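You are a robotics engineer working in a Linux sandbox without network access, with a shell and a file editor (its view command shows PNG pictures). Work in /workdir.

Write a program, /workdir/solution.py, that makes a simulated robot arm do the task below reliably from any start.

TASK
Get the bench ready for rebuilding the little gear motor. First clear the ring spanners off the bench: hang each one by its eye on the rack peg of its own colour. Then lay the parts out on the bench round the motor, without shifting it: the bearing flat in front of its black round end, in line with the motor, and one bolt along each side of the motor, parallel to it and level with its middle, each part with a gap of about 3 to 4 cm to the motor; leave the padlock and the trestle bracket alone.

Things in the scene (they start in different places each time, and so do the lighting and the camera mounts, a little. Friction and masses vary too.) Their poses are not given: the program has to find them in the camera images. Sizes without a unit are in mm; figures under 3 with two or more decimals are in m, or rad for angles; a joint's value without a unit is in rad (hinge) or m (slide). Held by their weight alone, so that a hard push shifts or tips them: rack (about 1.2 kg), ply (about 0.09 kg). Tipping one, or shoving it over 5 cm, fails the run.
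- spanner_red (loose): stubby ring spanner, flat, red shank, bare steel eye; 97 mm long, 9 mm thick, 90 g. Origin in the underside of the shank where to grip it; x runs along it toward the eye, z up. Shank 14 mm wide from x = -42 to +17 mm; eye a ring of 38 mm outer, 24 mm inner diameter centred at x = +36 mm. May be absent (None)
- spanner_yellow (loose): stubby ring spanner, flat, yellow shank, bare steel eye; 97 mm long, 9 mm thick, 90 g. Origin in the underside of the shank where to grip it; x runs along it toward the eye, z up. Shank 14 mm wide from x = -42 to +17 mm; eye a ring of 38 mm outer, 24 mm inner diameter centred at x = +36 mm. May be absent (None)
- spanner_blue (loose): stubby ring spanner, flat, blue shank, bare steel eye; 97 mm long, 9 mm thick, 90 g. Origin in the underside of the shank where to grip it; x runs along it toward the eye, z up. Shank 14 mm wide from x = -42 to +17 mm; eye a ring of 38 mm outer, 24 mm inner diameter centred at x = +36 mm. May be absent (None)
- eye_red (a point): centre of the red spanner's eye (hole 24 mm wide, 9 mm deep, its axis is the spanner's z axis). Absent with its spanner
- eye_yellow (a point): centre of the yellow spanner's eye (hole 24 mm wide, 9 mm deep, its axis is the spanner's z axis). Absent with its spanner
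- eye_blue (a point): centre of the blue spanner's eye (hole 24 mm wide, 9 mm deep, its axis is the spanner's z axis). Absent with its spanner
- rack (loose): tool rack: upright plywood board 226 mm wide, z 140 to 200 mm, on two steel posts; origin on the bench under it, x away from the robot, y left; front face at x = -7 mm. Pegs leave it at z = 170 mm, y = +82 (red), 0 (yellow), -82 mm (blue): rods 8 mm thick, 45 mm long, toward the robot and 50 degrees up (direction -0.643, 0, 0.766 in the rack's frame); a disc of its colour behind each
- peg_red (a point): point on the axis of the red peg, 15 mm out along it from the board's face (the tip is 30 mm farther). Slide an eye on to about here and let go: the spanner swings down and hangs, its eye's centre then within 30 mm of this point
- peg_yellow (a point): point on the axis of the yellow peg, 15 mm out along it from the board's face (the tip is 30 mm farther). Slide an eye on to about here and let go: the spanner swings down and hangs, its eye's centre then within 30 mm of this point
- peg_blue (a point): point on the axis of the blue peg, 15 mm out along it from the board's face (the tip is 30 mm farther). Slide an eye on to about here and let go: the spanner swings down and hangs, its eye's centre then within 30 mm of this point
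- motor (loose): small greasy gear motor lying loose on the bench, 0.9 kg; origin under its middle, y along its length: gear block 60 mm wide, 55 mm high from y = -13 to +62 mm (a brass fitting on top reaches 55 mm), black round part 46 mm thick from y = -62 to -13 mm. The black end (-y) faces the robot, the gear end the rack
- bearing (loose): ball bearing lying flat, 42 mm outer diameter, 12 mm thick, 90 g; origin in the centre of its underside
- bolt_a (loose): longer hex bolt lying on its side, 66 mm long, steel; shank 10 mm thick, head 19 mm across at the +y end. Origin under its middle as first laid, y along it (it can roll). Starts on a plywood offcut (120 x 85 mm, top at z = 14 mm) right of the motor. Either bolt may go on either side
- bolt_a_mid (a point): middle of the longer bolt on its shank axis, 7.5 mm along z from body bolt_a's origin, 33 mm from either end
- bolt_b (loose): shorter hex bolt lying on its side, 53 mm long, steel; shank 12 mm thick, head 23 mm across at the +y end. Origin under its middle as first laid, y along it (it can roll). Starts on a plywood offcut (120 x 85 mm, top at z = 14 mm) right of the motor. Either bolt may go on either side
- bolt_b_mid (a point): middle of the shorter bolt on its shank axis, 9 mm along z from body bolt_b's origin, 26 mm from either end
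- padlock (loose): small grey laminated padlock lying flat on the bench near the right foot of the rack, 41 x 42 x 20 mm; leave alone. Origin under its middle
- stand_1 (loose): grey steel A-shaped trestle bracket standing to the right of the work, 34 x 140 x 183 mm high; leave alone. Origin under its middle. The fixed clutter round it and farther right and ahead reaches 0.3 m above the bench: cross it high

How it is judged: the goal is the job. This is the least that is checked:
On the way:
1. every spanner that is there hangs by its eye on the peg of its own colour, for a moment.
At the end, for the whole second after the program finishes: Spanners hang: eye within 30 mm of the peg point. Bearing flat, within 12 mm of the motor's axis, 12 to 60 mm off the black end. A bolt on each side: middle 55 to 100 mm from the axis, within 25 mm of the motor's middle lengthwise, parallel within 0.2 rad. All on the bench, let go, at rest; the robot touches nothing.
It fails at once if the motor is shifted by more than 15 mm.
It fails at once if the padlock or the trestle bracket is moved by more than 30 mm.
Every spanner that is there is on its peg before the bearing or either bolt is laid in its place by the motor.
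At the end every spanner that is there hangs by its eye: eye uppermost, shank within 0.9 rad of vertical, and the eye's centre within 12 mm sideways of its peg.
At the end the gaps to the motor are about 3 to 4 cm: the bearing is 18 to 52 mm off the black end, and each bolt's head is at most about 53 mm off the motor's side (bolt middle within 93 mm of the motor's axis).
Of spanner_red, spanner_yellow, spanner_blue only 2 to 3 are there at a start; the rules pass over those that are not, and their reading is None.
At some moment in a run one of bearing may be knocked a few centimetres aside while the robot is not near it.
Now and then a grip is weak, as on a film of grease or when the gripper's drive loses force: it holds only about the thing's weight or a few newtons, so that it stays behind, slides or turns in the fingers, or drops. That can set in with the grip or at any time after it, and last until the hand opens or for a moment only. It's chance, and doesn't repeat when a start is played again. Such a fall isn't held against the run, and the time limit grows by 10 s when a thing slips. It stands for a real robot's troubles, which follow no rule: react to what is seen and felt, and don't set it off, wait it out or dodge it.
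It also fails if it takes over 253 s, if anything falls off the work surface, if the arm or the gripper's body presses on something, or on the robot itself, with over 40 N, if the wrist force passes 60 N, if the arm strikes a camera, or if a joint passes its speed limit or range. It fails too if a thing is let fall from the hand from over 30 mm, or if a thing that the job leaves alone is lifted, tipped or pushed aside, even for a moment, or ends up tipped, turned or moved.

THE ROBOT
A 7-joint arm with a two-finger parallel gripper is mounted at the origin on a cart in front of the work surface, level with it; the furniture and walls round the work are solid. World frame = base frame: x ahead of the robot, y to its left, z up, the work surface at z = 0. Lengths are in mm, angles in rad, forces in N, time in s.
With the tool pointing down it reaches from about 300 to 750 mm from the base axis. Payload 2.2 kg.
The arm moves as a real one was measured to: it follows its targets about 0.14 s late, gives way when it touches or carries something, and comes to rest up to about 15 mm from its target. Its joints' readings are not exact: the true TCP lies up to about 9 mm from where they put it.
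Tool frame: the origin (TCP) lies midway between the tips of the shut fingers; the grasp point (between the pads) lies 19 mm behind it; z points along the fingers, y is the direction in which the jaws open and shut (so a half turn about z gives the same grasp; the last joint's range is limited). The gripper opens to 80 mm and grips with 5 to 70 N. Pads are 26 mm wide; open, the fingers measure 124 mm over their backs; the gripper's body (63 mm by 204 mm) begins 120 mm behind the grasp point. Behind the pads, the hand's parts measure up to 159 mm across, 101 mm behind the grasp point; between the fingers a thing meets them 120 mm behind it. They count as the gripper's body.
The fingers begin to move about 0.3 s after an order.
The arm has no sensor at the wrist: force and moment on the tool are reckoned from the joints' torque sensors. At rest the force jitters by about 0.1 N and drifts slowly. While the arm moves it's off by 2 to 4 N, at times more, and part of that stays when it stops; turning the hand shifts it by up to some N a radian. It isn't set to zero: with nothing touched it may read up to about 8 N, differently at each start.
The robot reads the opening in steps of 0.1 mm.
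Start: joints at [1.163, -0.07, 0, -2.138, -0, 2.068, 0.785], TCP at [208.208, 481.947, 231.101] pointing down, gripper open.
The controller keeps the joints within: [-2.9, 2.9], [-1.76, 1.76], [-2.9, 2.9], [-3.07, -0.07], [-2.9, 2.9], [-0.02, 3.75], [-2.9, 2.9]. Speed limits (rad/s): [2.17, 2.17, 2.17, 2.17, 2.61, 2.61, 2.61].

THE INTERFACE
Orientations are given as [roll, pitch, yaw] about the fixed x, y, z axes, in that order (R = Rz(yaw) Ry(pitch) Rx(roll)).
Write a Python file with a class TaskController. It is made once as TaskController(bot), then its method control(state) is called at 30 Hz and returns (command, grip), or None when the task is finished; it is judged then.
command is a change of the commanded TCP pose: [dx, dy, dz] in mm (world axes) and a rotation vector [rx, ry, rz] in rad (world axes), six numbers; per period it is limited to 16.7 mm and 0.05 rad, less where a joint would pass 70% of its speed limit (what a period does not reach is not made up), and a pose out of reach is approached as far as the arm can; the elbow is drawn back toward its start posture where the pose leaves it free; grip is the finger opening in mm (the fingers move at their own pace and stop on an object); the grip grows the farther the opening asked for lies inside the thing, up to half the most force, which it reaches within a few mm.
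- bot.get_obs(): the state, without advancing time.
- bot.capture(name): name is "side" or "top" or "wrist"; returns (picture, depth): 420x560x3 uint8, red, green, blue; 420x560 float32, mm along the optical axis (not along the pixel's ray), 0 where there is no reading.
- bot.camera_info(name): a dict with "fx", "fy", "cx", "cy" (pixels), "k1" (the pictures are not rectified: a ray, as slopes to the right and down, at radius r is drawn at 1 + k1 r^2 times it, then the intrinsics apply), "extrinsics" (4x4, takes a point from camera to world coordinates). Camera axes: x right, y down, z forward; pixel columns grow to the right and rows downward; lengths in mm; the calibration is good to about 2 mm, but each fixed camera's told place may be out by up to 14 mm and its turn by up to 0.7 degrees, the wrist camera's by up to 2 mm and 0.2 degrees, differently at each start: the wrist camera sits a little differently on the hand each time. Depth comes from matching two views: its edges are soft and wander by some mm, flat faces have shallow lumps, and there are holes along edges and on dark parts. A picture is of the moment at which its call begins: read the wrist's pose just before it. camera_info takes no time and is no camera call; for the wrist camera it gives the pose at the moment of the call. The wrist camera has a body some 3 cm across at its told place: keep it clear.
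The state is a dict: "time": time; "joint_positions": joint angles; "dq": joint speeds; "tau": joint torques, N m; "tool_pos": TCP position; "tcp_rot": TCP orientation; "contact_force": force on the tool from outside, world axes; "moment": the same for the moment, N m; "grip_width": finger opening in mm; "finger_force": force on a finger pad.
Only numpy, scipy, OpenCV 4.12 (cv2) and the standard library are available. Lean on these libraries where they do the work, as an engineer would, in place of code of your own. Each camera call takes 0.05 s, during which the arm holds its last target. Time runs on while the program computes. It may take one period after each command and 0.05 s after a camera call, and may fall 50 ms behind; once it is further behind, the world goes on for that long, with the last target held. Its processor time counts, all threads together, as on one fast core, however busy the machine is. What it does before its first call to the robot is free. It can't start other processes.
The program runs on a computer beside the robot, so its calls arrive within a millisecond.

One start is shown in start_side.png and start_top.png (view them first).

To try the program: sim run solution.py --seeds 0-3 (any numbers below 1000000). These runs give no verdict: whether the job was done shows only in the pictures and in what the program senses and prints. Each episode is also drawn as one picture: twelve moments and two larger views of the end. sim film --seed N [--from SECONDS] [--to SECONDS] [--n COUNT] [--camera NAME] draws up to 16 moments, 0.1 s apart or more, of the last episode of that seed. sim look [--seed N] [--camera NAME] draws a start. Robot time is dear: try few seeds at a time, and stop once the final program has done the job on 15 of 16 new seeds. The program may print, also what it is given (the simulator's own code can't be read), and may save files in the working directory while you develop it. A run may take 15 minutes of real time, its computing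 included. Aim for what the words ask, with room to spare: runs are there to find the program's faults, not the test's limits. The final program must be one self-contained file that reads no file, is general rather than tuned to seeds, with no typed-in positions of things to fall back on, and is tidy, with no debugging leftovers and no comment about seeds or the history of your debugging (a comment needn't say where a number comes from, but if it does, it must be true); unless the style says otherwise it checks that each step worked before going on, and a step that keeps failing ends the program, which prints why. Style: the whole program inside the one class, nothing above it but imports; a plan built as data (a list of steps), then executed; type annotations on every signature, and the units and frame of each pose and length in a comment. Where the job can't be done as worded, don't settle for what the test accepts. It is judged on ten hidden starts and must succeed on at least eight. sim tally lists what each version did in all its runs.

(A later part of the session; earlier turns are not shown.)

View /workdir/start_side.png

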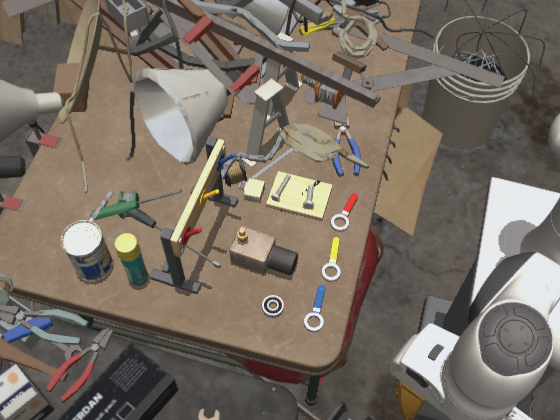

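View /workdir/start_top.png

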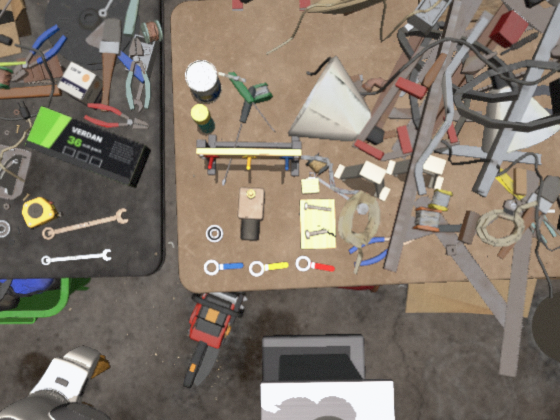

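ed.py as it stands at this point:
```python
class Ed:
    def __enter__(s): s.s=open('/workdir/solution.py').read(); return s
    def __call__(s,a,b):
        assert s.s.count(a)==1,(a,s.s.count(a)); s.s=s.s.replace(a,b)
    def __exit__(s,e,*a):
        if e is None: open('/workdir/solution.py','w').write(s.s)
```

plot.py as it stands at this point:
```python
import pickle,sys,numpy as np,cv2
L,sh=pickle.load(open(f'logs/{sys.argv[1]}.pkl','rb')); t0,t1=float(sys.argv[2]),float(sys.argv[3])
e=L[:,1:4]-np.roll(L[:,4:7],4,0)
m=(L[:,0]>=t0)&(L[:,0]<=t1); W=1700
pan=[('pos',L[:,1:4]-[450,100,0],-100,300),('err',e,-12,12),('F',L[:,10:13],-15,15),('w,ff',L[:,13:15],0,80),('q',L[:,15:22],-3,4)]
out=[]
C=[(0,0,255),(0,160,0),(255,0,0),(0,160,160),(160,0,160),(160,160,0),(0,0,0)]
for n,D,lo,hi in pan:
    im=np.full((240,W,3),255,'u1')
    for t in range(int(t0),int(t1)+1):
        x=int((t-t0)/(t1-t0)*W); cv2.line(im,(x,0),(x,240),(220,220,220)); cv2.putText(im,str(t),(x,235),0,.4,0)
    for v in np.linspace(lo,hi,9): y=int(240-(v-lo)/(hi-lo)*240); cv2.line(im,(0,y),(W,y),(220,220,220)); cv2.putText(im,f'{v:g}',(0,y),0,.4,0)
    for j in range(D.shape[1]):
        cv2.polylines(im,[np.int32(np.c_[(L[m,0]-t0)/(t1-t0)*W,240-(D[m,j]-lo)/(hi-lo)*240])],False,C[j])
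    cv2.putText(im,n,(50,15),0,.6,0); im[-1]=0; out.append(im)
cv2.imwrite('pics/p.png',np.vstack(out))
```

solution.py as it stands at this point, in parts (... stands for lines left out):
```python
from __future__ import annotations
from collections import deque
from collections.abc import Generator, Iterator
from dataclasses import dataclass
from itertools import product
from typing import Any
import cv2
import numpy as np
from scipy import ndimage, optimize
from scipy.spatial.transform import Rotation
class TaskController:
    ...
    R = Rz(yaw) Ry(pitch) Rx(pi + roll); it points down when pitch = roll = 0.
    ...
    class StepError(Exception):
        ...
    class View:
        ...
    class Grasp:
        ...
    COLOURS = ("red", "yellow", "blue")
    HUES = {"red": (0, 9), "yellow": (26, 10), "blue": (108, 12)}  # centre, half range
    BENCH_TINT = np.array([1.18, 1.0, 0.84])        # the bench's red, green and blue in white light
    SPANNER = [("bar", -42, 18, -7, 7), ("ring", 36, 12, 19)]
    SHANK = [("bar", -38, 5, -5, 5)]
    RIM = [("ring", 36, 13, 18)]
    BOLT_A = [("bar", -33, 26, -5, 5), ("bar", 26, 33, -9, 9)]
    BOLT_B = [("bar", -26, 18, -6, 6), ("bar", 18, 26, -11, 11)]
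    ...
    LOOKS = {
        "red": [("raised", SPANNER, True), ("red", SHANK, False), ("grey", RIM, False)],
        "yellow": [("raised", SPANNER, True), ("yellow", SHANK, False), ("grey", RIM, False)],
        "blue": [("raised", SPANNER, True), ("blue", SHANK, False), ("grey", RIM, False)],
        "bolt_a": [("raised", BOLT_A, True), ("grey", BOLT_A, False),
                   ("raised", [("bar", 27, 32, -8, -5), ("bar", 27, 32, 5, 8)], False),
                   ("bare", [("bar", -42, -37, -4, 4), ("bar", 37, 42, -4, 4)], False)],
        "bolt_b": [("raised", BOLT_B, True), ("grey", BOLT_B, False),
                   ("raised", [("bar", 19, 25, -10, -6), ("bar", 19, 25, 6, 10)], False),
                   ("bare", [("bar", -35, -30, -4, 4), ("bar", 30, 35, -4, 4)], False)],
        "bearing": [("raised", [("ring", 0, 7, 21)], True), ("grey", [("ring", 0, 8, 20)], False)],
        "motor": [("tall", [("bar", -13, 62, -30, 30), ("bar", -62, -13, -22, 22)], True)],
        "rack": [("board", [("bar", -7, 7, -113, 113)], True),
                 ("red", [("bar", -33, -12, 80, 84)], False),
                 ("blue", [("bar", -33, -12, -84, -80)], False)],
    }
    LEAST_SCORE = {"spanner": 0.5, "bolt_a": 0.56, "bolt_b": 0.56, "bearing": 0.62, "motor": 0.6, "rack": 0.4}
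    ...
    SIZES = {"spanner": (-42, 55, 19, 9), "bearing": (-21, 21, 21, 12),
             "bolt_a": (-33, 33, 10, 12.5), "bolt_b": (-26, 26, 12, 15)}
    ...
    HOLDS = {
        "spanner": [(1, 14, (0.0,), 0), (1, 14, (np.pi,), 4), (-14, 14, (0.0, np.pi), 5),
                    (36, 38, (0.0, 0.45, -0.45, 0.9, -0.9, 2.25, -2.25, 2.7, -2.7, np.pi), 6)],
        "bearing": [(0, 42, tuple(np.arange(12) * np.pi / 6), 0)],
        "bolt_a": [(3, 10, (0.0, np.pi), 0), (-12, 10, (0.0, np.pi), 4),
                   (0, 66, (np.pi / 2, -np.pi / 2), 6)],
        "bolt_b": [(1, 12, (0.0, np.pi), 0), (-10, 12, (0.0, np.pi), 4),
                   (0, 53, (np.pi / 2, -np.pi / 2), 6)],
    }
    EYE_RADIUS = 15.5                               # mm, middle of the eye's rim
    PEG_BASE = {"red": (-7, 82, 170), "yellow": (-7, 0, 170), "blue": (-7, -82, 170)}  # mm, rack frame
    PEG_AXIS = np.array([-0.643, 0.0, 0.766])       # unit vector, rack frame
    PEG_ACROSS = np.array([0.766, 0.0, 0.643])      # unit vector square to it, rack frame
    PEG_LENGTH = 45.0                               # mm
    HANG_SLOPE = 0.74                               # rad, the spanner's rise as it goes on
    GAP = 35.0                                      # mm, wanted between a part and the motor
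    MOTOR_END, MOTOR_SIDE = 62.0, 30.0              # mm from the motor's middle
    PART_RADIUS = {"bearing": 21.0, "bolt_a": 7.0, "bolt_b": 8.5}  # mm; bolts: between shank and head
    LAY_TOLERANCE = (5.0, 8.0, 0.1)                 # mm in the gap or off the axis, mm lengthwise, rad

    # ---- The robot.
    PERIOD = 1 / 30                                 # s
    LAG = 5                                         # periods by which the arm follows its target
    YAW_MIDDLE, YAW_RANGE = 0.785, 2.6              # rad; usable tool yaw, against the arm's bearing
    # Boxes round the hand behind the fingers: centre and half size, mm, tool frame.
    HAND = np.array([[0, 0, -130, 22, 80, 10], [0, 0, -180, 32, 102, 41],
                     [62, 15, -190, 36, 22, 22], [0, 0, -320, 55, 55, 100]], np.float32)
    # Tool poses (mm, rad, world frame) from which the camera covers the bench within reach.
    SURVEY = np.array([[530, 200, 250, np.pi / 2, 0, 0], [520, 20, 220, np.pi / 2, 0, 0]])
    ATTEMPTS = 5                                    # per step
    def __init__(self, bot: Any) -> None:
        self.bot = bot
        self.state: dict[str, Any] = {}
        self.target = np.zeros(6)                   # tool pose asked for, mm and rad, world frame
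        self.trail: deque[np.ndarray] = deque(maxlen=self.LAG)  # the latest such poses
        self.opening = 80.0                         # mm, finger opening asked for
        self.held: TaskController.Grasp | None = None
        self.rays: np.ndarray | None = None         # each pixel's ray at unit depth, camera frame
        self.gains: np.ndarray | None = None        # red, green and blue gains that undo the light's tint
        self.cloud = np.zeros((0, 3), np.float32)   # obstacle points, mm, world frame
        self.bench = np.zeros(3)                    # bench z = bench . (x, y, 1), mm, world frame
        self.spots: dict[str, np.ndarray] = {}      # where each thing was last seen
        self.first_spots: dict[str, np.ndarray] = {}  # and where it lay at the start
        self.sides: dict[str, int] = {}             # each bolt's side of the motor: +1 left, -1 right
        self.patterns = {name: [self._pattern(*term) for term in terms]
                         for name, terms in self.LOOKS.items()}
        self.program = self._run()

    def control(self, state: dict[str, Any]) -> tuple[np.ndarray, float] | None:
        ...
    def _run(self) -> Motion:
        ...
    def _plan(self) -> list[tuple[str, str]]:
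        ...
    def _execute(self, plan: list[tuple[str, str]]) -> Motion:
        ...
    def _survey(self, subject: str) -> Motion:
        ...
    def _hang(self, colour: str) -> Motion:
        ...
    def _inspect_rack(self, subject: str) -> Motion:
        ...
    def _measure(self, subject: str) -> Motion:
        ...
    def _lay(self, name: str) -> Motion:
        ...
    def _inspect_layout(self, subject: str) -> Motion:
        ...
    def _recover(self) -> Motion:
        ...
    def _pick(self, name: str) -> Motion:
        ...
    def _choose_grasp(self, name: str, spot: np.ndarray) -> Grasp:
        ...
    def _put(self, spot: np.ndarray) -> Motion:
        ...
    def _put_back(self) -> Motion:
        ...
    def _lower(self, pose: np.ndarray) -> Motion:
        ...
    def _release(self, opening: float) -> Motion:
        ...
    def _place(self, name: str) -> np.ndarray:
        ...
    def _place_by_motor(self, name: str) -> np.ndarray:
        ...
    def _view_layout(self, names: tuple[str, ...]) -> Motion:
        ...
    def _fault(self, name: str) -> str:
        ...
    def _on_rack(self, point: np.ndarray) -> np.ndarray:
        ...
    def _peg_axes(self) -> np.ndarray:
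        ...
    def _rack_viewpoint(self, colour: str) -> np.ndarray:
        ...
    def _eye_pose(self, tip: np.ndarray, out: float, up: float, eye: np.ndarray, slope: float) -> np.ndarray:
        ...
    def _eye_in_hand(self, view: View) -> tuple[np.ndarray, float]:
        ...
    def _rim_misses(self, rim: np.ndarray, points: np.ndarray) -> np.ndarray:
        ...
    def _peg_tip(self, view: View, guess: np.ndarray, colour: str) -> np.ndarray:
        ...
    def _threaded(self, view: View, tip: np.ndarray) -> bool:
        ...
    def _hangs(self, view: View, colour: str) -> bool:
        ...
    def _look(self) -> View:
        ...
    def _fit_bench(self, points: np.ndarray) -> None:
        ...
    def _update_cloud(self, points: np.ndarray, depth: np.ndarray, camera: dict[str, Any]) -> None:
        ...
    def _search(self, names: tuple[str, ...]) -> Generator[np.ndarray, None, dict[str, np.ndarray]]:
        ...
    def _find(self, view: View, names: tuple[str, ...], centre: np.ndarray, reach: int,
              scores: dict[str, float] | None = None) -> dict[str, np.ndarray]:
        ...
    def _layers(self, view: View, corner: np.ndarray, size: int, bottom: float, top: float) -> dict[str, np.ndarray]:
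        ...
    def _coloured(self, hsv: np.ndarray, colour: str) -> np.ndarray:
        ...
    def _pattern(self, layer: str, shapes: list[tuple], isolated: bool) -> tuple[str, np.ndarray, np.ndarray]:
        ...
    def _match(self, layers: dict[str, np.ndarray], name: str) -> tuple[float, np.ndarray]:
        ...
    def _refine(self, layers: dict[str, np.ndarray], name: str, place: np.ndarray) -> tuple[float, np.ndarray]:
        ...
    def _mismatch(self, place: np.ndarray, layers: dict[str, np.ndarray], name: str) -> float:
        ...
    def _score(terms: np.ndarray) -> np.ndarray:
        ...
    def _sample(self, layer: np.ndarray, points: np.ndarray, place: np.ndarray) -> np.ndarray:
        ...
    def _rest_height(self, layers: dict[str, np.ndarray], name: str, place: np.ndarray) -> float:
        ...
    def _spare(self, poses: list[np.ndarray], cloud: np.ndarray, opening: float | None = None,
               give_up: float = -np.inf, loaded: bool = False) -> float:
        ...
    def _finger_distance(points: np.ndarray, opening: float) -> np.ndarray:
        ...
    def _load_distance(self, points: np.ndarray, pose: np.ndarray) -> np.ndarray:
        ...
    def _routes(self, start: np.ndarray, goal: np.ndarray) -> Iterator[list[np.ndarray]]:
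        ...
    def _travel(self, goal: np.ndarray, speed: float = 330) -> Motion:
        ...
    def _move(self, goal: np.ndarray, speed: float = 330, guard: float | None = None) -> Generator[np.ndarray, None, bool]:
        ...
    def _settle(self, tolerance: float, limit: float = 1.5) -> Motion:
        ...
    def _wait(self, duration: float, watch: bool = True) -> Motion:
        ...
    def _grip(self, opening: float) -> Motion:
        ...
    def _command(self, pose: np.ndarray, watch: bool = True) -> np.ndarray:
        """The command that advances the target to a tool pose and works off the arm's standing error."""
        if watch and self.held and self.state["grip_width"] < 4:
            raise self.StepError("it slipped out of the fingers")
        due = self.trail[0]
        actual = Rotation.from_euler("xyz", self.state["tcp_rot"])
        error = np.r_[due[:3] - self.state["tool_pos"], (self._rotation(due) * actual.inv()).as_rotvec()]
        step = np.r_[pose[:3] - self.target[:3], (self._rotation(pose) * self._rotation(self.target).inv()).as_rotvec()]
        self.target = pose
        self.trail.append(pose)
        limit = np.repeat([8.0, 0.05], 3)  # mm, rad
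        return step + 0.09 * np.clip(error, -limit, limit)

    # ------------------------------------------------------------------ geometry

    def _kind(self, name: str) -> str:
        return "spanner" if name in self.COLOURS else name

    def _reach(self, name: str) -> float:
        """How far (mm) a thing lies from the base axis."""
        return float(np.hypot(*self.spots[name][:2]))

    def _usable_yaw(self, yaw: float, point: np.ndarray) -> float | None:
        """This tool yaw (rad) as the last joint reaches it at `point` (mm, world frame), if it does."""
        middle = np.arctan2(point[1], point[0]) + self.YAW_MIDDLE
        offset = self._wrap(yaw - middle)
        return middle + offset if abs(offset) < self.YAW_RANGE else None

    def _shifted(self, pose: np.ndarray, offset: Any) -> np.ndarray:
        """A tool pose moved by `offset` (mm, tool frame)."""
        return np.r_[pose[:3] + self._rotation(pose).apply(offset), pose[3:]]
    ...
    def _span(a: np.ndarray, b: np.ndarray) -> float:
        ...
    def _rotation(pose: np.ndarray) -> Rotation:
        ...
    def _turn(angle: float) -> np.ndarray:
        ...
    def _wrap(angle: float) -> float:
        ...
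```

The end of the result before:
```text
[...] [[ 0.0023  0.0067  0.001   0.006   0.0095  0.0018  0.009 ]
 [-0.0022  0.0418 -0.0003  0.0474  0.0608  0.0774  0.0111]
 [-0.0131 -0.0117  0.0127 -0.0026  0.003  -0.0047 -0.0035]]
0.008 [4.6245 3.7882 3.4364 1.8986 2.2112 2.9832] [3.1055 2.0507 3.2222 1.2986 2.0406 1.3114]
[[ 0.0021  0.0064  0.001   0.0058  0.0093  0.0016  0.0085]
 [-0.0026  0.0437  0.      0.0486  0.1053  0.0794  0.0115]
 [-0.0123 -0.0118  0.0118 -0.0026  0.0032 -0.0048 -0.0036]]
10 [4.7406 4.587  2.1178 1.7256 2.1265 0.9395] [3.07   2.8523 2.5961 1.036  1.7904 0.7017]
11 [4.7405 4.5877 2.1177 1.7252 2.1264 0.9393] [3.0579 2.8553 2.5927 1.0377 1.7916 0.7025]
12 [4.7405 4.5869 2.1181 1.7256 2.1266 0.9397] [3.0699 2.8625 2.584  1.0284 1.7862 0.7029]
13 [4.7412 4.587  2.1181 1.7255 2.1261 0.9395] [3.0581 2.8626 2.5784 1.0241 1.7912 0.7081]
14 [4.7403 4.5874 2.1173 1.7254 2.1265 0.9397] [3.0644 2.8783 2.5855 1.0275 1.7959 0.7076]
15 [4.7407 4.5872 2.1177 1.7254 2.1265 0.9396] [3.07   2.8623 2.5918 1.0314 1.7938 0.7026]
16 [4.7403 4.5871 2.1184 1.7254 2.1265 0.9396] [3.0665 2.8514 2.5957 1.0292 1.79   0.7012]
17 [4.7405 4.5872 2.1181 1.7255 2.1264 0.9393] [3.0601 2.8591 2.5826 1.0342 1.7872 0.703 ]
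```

```bash
cd /workdir; cat >> ident.py <<'E'
print('----')
D.append(load(10))
def f2(q,dq,J,l):
    A=feats(q,dq,J,l); dd=np.gradient(dq,axis=0)*30
    g=np.c_[np.sin(q[:,1]),np.sin(q[:,1]-q[:,3]),np.cos(q[:,1]-q[:,3])]
    return np.concatenate([A,J*dd[:,None],J[:,:,1:2]*g[:,None],J[:,:,3:4]*g[:,None],J[:,:,0:1]*q[:,None,[0,2]]],2)
for l in (.0001,.0003,.001):
    A=np.concatenate([f2(*d[:3],l) for d in D])*W[:,None];e=np.concatenate([d[3] for d in D])*W
    c=np.linalg.lstsq(A.reshape(-1,A.shape[2]),e.ravel(),rcond=None)[0]
    print(l,(e-A@c).std(0));print(c[:28].reshape(4,7),c[28:])
E
python3 ident.py | sed -n '/----/,$p'
```

```text
----
0.0001 [2.422  1.5184 2.2026 0.8625 1.558  0.9147]
[[ 0.0047  0.005   0.0018  0.0057  0.0129  0.0046  0.0152]
 [-0.0072  0.0557 -0.0132  0.0528 -0.0784  0.0918  0.0002]
 [-0.0304  0.5917  0.0313  0.4855  0.0042 -0.0059 -0.0028]
 [ 0.0031  0.002   0.0034 -0.0011  0.0037 -0.0023 -0.0022]] [ 0.0461 -0.449   0.4299  0.0442 -0.3605  0.3517 -0.001  -0.0007]
0.0003 [2.3615 1.5499 2.1963 0.8906 1.6023 0.962 ]
[[ 0.0041  0.0047  0.0017  0.0061  0.0116  0.0044  0.0133]
 [-0.0017  0.0567 -0.014   0.0525 -0.0421  0.0904  0.0027]
 [-0.0246  0.6001  0.025   0.4507  0.0038 -0.0057 -0.0033]
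 [ 0.0033  0.0024  0.0038 -0.0012  0.0076 -0.0022 -0.0017]] [ 0.0455 -0.456   0.4351  0.0425 -0.3342  0.3273 -0.0006 -0.0033]
0.001 [2.3384 1.5958 2.2496 0.9771 1.6537 1.1098]
[[ 0.0035  0.0043  0.0017  0.006   0.0102  0.0041  0.0107]
 [ 0.0018  0.0586 -0.0145  0.0533  0.0047  0.0907  0.0065]
 [-0.0225  0.6125  0.0223  0.4297  0.0036 -0.0057 -0.004 ]
 [ 0.0035  0.0038  0.0039 -0.0005  0.0132 -0.0013 -0.0015]] [ 0.0476 -0.4654  0.444   0.0421 -0.3183  0.3126 -0.0002 -0.0047]
```

```bash
cd /workdir; python3 - <<'E'
from ed import Ed
with Ed() as rep:
    rep('''        self.trail.append(pose)
        limit = np.repeat([8.0, 0.05], 3)  # mm, rad
        return step + 0.09 * np.clip(error, -limit, limit)
''','''        self.trail.append(pose)
        limit = np.repeat([10.0, 0.05], 3)  # mm, rad
        step += self.GAIN * np.clip(error, -limit, limit)
        # Friction holds each joint short of its target, so lead the joint the way it is to turn.
        jacobian = self._jacobian()
        weights = np.repeat([1.0, 300.0], 3)
        turns = np.linalg.lstsq(jacobian * weights[:, None], step * weights, rcond=0.02)[0]
        lead = np.clip(self.lead + self.LEAD * turns, -self.STICTION, self.STICTION)
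        step += jacobian @ (lead - self.lead)
        self.lead = lead
        return step

    def _jacobian(self) -> np.ndarray:
        """The TCP's motion (mm and rad, world frame) per rad of each joint."""
        axes, origin, columns = np.eye(3), np.zeros(3), []
        for (length, twist, offset), angle in zip(self.LINKS, self.state["joint_positions"]):
            origin = origin + length * axes[:, 0]
            axes = axes @ Rotation.from_euler("XZ", [twist, angle]).as_matrix()
            origin = origin + offset * axes[:, 2]
            columns.append(np.r_[np.cross(axes[:, 2], self.state["tool_pos"] - origin), axes[:, 2]])
        return np.transpose(columns)
''')
    rep('''    YAW_MIDDLE,''','''    GAIN = 0.07                                     # share of the tracking error made up per period
    STICTION = np.array([4, 5.5, 2, 6, 10, 4.5, 12]) / 1000  # rad by which friction holds each joint back
    LEAD = 3.0                                      # how much faster than the joint its lead builds up
    # The arm's links as modified Denavit-Hartenberg rows: length (mm), twist (rad), offset (mm).
    LINKS = [(0, 0, 333), (0, -np.pi / 2, 0), (0, np.pi / 2, 316), (82.5, np.pi / 2, 0),
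             (-82.5, -np.pi / 2, 384), (0, np.pi / 2, 0), (88, np.pi / 2, 0)]
    YAW_MIDDLE,''')
    rep('''        self.opening = 80.0                         #''','''        self.lead = np.zeros(7)                     # rad by which each joint's target is led
        self.opening = 80.0                         #''')
E
cat > trk_tail.py <<'E'
_T2=TaskController
class TaskController(_T2):
    def _run(s):
        roll, pitch, yaw = s.state["tcp_rot"]
        s.target = np.r_[s.state["tool_pos"], yaw, pitch, s._wrap(roll - np.pi)]; s.trail.append(s.target)
        A=np.array; h=np.pi/2
        yield from s._move(A([440,120,150,h,0,0]))
        for g,l in ((.07,3),(.11,2),(.05,6)):
            s.GAIN,s.LEAD=g,l; print(g,l,s.state['time'])
            for p,v,w in (([440,100,110,h,0,0],330,.25),([440,120,54,h,.25,0],150,.5),([440,120,30,h,.25,0],45,.5),([440,120,60,h,.25,0],100,0),([440,120,170,h,.25,0],330,0),([560,240,175,0,-.49,0],330,.6),([585,240,195,0,-.49,0],120,.6),([607,240,168,0,-.49,0],50,.6),([540,240,190,0,-.4,0],200,.3)):
                yield from s._move(A(p,float),v); yield from s._wait(w)
                print('  ',p[:3],s.state['tool_pos']-s.target[:3],s.state['joint_positions'])
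E
cat solution.py dev_tail.py trk_tail.py > trk.py; sim run trk.py --seeds 1 | tee out.txt; python3 plot.py $(grep -o 'tag [0-9]*' out.txt | cut -c5-) 2 44
```

View /workdir/pics/p.png

```text
seed 1: ran (39.93 s)
  peaks (forces smoothed over 0.04 s; joint_speed as a share of its limit): {'wrist_N': 2.13, 'joint_speed': 0.69}
  printed:
    tag 68261
    0.07 3 2.0
       [440, 100, 110] [ 2.65 -1.14 -3.96] [ 0.62 -0.1  -0.4  -2.51 -0.07  2.42 -0.51]
       [440, 120, 54] [ 2.35 -0.22 -2.82] [ 0.56  0.11 -0.18 -2.43 -0.33  2.42 -0.15]
       [440, 120, 30] [-0.02 -0.04 -1.66] [ 0.51  0.16 -0.14 -2.45 -0.35  2.48 -0.12]
       [440, 120, 60] [  2.36   3.24 -13.79] [ 0.5   0.12 -0.12 -2.44 -0.35  2.44 -0.12]
       [440, 120, 170] [ 6.13  2.48 -7.52] [ 0.49 -0.1  -0.09 -2.36 -0.29  2.15 -0.21]
       [560, 240, 175] [ 0.88 -0.19 -0.7 ] [ 0.35 -0.    0.08 -2.39 -0.59  2.79  1.73]
       [585, 240, 195] [ 0.41  2.79 -1.74] [ 0.36  0.03  0.07 -2.3  -0.52  2.73  1.64]
       [607, 240, 168] [ 1.25  2.07 -1.  ] [ 0.41  0.13 -0.01 -2.25 -0.55  2.78  1.66]
       [540, 240, 190] [-0.14  2.08  6.49] [ 0.45 -0.07  0.02 -2.37 -0.38  2.64  1.56]
    0.11 2 13.2333
       [440, 100, 110] [3.47 1.51 1.03] [ 0.46 -0.1  -0.24 -2.52 -0.04  2.42 -0.54]
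       [440, 120, 54] [ 2.76  0.43 -4.35] [ 0.44  0.12 -0.07 -2.43 -0.34  2.41 -0.14]
       [440, 120, 30] [-0.91 -0.57 -1.37] [ 0.44  0.15 -0.08 -2.45 -0.36  2.48 -0.11]
       [440, 120, 60] [  4.48  -0.41 -15.68] [ 0.44  0.13 -0.07 -2.43 -0.36  2.43 -0.12]
       [440, 120, 170] [ 3.44  3.89 -4.03] [ 0.44 -0.12 -0.04 -2.37 -0.28  2.15 -0.22]
       [560, 240, 175] [ 3.9   1.03 -1.56] [ 0.3   0.01  0.12 -2.38 -0.59  2.79  1.73]
       [585, 240, 195] [-0.12  0.27 -0.98] [ 0.33  0.02  0.09 -2.31 -0.51  2.73  1.64]
       [607, 240, 168] [ 2.72 -0.92 -1.08] [ 0.39  0.13  0.   -2.25 -0.55  2.78  1.66]
       [540, 240, 190] [-6.53 -1.1   8.36] [ 0.44 -0.09  0.03 -2.39 -0.37  2.64  1.55]
    0.05 6 25.9333
       [440, 100, 110] [0.64 1.27 0.59] [ 0.46 -0.11 -0.23 -2.52 -0.03  2.41 -0.54]
       [440, 120, 54] [ 3.93 -0.15 -0.86] [ 0.43  0.1  -0.06 -2.44 -0.34  2.42 -0.14]
       [440, 120, 30] [ 2.27 -0.05 -0.7 ] [ 0.43  0.16 -0.06 -2.44 -0.37  2.48 -0.11]
       [440, 120, 60] [  2.44  -2.42 -15.98] [ 0.43  0.12 -0.06 -2.44 -0.37  2.44 -0.11]
       [440, 120, 170] [ 6.06  2.73 -8.58] [ 0.43 -0.1  -0.03 -2.36 -0.29  2.15 -0.21]
       [560, 240, 175] [-0.17 -0.66 -0.21] [ 0.34 -0.01  0.08 -2.4  -0.59  2.79  1.73]
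       [585, 240, 195] [ 0.47  2.38 -1.29] [ 0.36  0.03  0.07 -2.31 -0.52  2.74  1.65]
       [607, 240, 168] [ 0.1   2.54 -1.2 ] [ 0.4   0.13 -0.   -2.25 -0.54  2.78  1.65]
       [540, 240, 190] [3.69 2.28 4.87] [ 0.45 -0.06  0.02 -2.36 -0.39  2.64  1.56]
seed 1 drawn, picture: /workdir/pics/film_20_1.png
1 run
```

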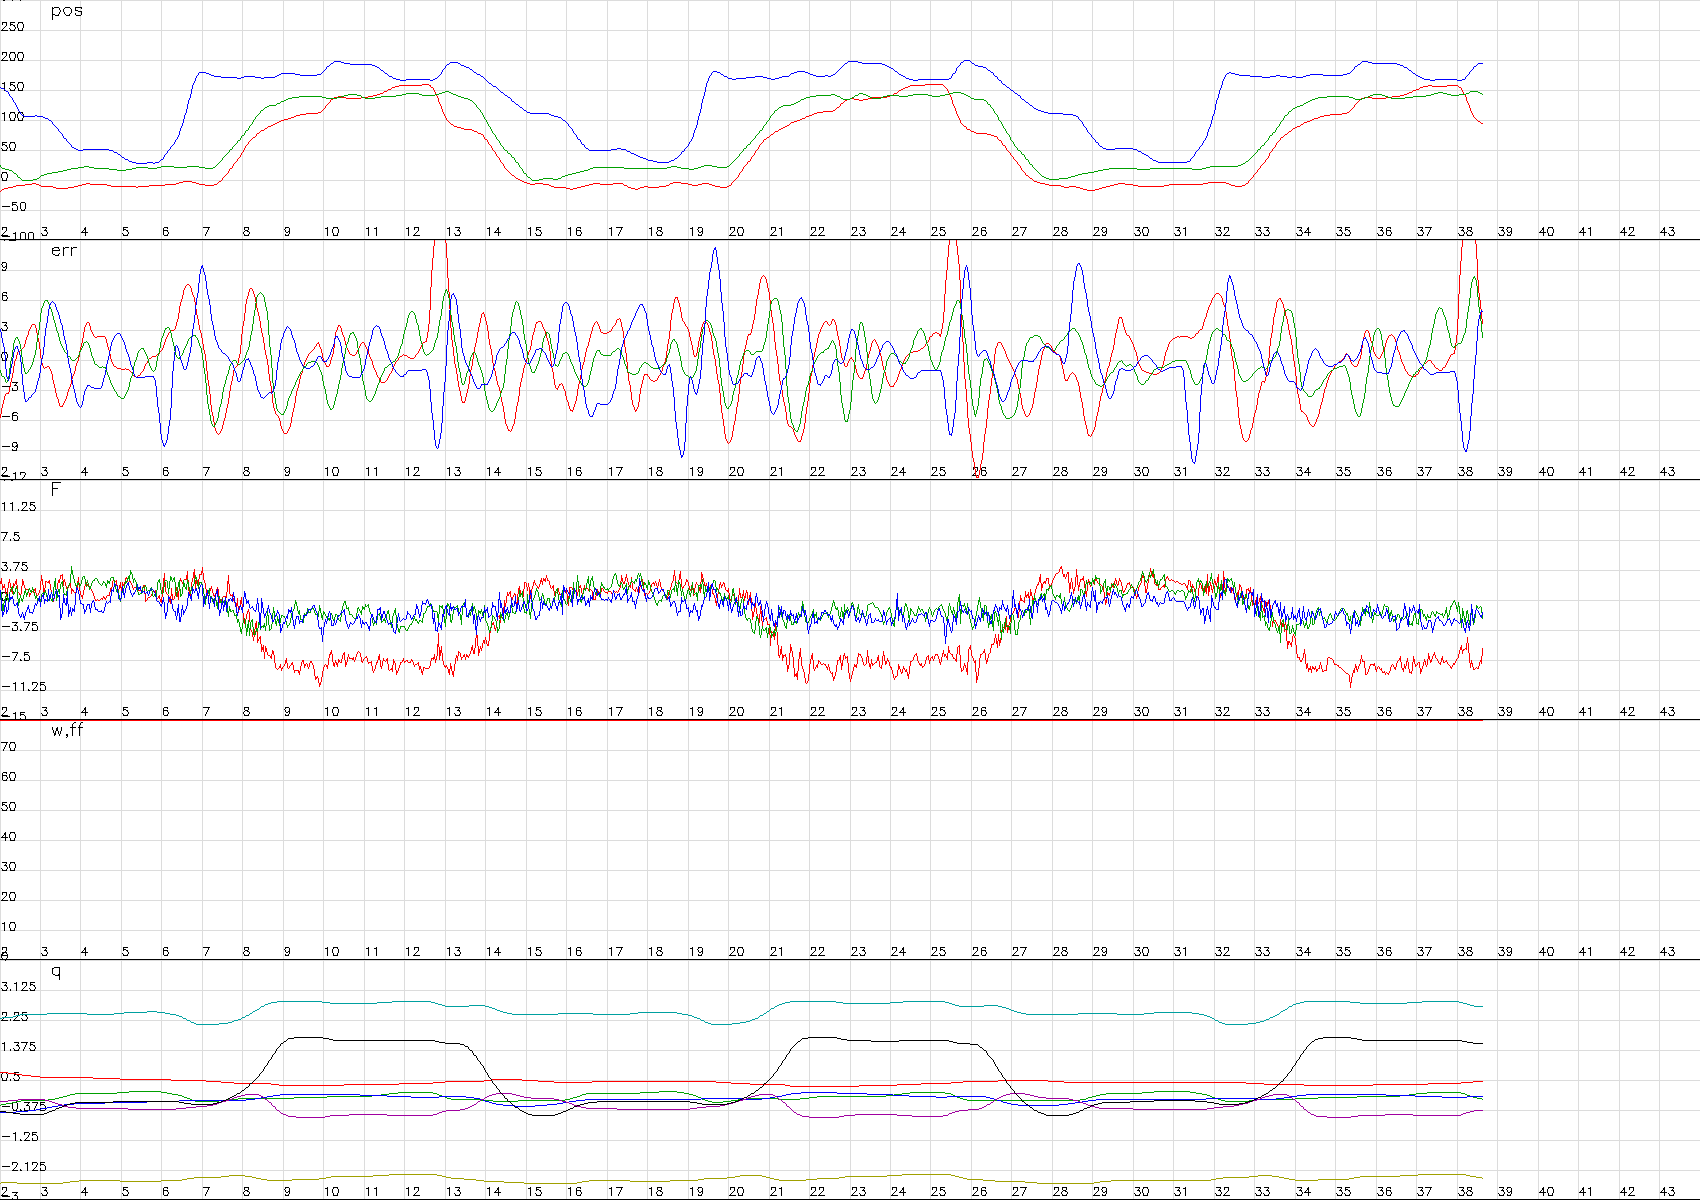

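```bash
cd /workdir; cat > trk_tail.py <<'E'
_T2=TaskController
class TaskController(_T2):
    fix=None
    def _command(self,pose,watch=True):
        due=self.trail[0]
        actual = Rotation.from_euler("xyz", self.state["tcp_rot"])
        error = np.r_[due[:3] - self.state["tool_pos"], (self._rotation(due) * actual.inv()).as_rotvec()]
        step = np.r_[pose[:3] - self.target[:3], (self._rotation(pose) * self._rotation(self.target).inv()).as_rotvec()]
        self.target = pose; self.trail.append(pose); self.err=error
        if self.fix is not None: step+=self.fix
        J=self._jacobian(); w=np.repeat([1.0, 300.0], 3)
        turns = np.linalg.lstsq(J * w[:, None], (step+self.FB*self.GAIN*error) * w, rcond=0.02)[0]
        lead = np.clip(self.lead + self.LEAD * turns, -self.STICTION, self.STICTION)
        step += J @ (lead - self.lead)+self.GAIN*error
        self.lead = lead
        return step
    def _run(s):
        roll, pitch, yaw = s.state["tcp_rot"]; s.FB=0
        s.target = np.r_[s.state["tool_pos"], yaw, pitch, s._wrap(roll - np.pi)]; s.trail.append(s.target)
        A=np.array; h=np.pi/2; S=s.STICTION.copy()
        yield from s._move(A([440,120,150,h,0,0]))
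        for g,l,fb,disc,k in ((.04,4,0,0,1),(0,3,0,1,1),(.03,2,1,0,1),(0,3,0,1,np.array([.7,1.4,.7,1.3,1,1,1]))):
            s.GAIN,s.LEAD,s.FB,s.STICTION=g,l,fb,S*k; print(g,l,s.state['time'])
            for p,v,w in (([440,100,110,h,0,0],330,0),([440,120,54,h,.25,0],150,1),([440,120,30,h,.25,0],45,1),([440,120,170,h,.25,0],330,0),([560,240,175,0,-.49,0],330,0),([585,240,195,0,-.49,0],120,1),([607,240,168,0,-.49,0],50,1),([540,240,190,0,-.4,0],200,0)):
                yield from s._move(A(p,float),v); yield from s._wait(.3)
                o=[s.state['tool_pos']-s.target[:3]]
                for _ in range(2*w):
                    if disc: s.fix=s.err*.8/3
                    yield from s._wait(.1); s.fix=None
                    yield from s._wait(.27); o.append(s.state['tool_pos']-s.target[:3])
                print('  ',p[:3],*[x.round(1) for x in o],s.err[3:].round(3)*100)
E
sed -i 's/L\[:,4:7\],4,0/L[:,4:7],5,0/' plot.py
cat solution.py dev_tail.py trk_tail.py > trk.py; sim run trk.py --seeds 1 | tee out.txt; python3 plot.py $(grep -o 'tag [0-9]*' out.txt | cut -c5-) 2 58
```

View /workdir/pics/p.png

```text
seed 1: ran (59.03 s)
  peaks (forces smoothed over 0.04 s; joint_speed as a share of its limit): {'wrist_N': 1.98, 'joint_speed': 0.7}
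  printed:
    tag 68261
    0.04 4 2.0
       [440, 100, 110] [ 0.1 -1.5 -5.3] [ 1.2 -1.1  0.2]
       [440, 120, 54] [ 0.9  2.  -3.4] [ 1.8  0.9 -2.8] [ 1.6  0.7 -2.9] [ 0.1 -0.3 -0.1]
       [440, 120, 30] [-0.6 -3.5 -1.2] [ 0.  -1.9 -1.1] [ 0.4 -1.  -1.1] [ 0.3 -0.3  0.2]
       [440, 120, 170] [ 4.2  2.9 10.4] [-0.5  2.3 -0.2]
       [560, 240, 175] [-2.1 -1.4 -0.4] [-0.9 -0.2  0.6]
       [585, 240, 195] [ 2.9 -3.5  1. ] [ 2.5 -3.4 -1. ] [ 2.1 -2.2 -0.9] [0.  0.2 0.5]
       [607, 240, 168] [ 0.7  0.7 -0.9] [ 1.2  0.8 -0.5] [ 1.5  0.6 -0.3] [ 0.2 -0.2 -0.5]
       [540, 240, 190] [-0.2  7.2  3.6] [ 0.3  0.9 -0.5]
    0 3 14.8333
       [440, 100, 110] [-1.4  0.  -1. ] [ 1.2 -0.9  0.9]
       [440, 120, 54] [-7.8 -0.6  2.5] [-2.4 -0.5  3.2] [0.5 0.2 1. ] [0.2 0.1 0.4]
       [440, 120, 30] [-3.5 -2.8 -2.9] [ 2.3  1.3 -2.1] [ 2.3  1.2 -2.1] [-0.   0.2  0.1]
       [440, 120, 170] [11.7  3.4  7.9] [ 0.4  3.1 -0.2]
       [560, 240, 175] [ 2.  -1.7  0.6] [ 1.3 -0.9  0.5]
       [585, 240, 195] [ 5.3 -6.2  2.2] [3.5 0.2 1.7] [ 2.5  0.7 -0.6] [ 0.3 -0.2  0.2]
       [607, 240, 168] [-3.  -1.  -2.1] [-3.4  4.6 -0.5] [ 0.  -1.  -0.5] [ 0.2 -0.1 -0.5]
       [540, 240, 190] [ 9.7  6.3 -0.1] [0.7 1.4 0.2]
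    0.03 2 29.1333
       [440, 100, 110] [ 0.8  1.2 -0.6] [-0.1 -0.8 -0.1]
       [440, 120, 54] [-1.3 -1.4 -1.5] [-0.3 -1.1 -0.2] [-0.4 -0.7  0. ] [-0.3 -0.  -0.2]
       [440, 120, 30] [-2.6 -0.5 -1.3] [-0.9 -0.4 -0.7] [-0.5 -0.4 -0.6] [ 0.2 -0.2  0.3]
       [440, 120, 170] [5.5 0.6 7.3] [0.4 1.7 0.1]
       [560, 240, 175] [-2.5 -1.3 -0. ] [-0.7 -0.2  0.5]
       [585, 240, 195] [ 2.4 -4.1  0.8] [ 1.1 -1.3 -0.8] [ 1.   0.7 -0. ] [-0.1  0.4  0.2]
       [607, 240, 168] [ 0.3  0.4 -1. ] [ 0.2  1.6 -0.7] [ 0.4  1.4 -0.6] [ 0.1 -0.4 -0.4]
       [540, 240, 190] [2.9 5.8 2.7] [ 0.4  1.  -0.4]
    0 3 43.4333
       [440, 100, 110] [ 0.7  0.8 -1.2] [ 1.  -0.8  0.7]
       [440, 120, 54] [-4.4 -1.5  1.8] [-1.  -0.8  2.7] [ 0.3 -0.   0.6] [0.1 0.1 0.1]
       [440, 120, 30] [-5.  -1.2 -2.9] [ 2.2  0.5 -1.6] [ 2.3  0.6 -1.6] [0.  0.2 0.2]
       [440, 120, 170] [13.9  2.5 10. ] [0.3 3.6 0.2]
       [560, 240, 175] [ 3.  -0.6  0.7] [ 1.1 -1.   0.5]
       [585, 240, 195] [ 6.1 -5.   2.2] [4.8 0.1 1.8] [ 2.5  1.3 -2. ] [ 0.2 -0.3  0.1]
       [607, 240, 168] [-4.  -0.5 -2.1] [-3.   2.9 -0.6] [-0.2  0.1 -0.4] [ 0.1 -0.  -0.6]
       [540, 240, 190] [9.2 5.  1. ] [0.7 1.5 0.3]
seed 1 drawn, picture: /workdir/pics/film_21_1.png
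1 run
```

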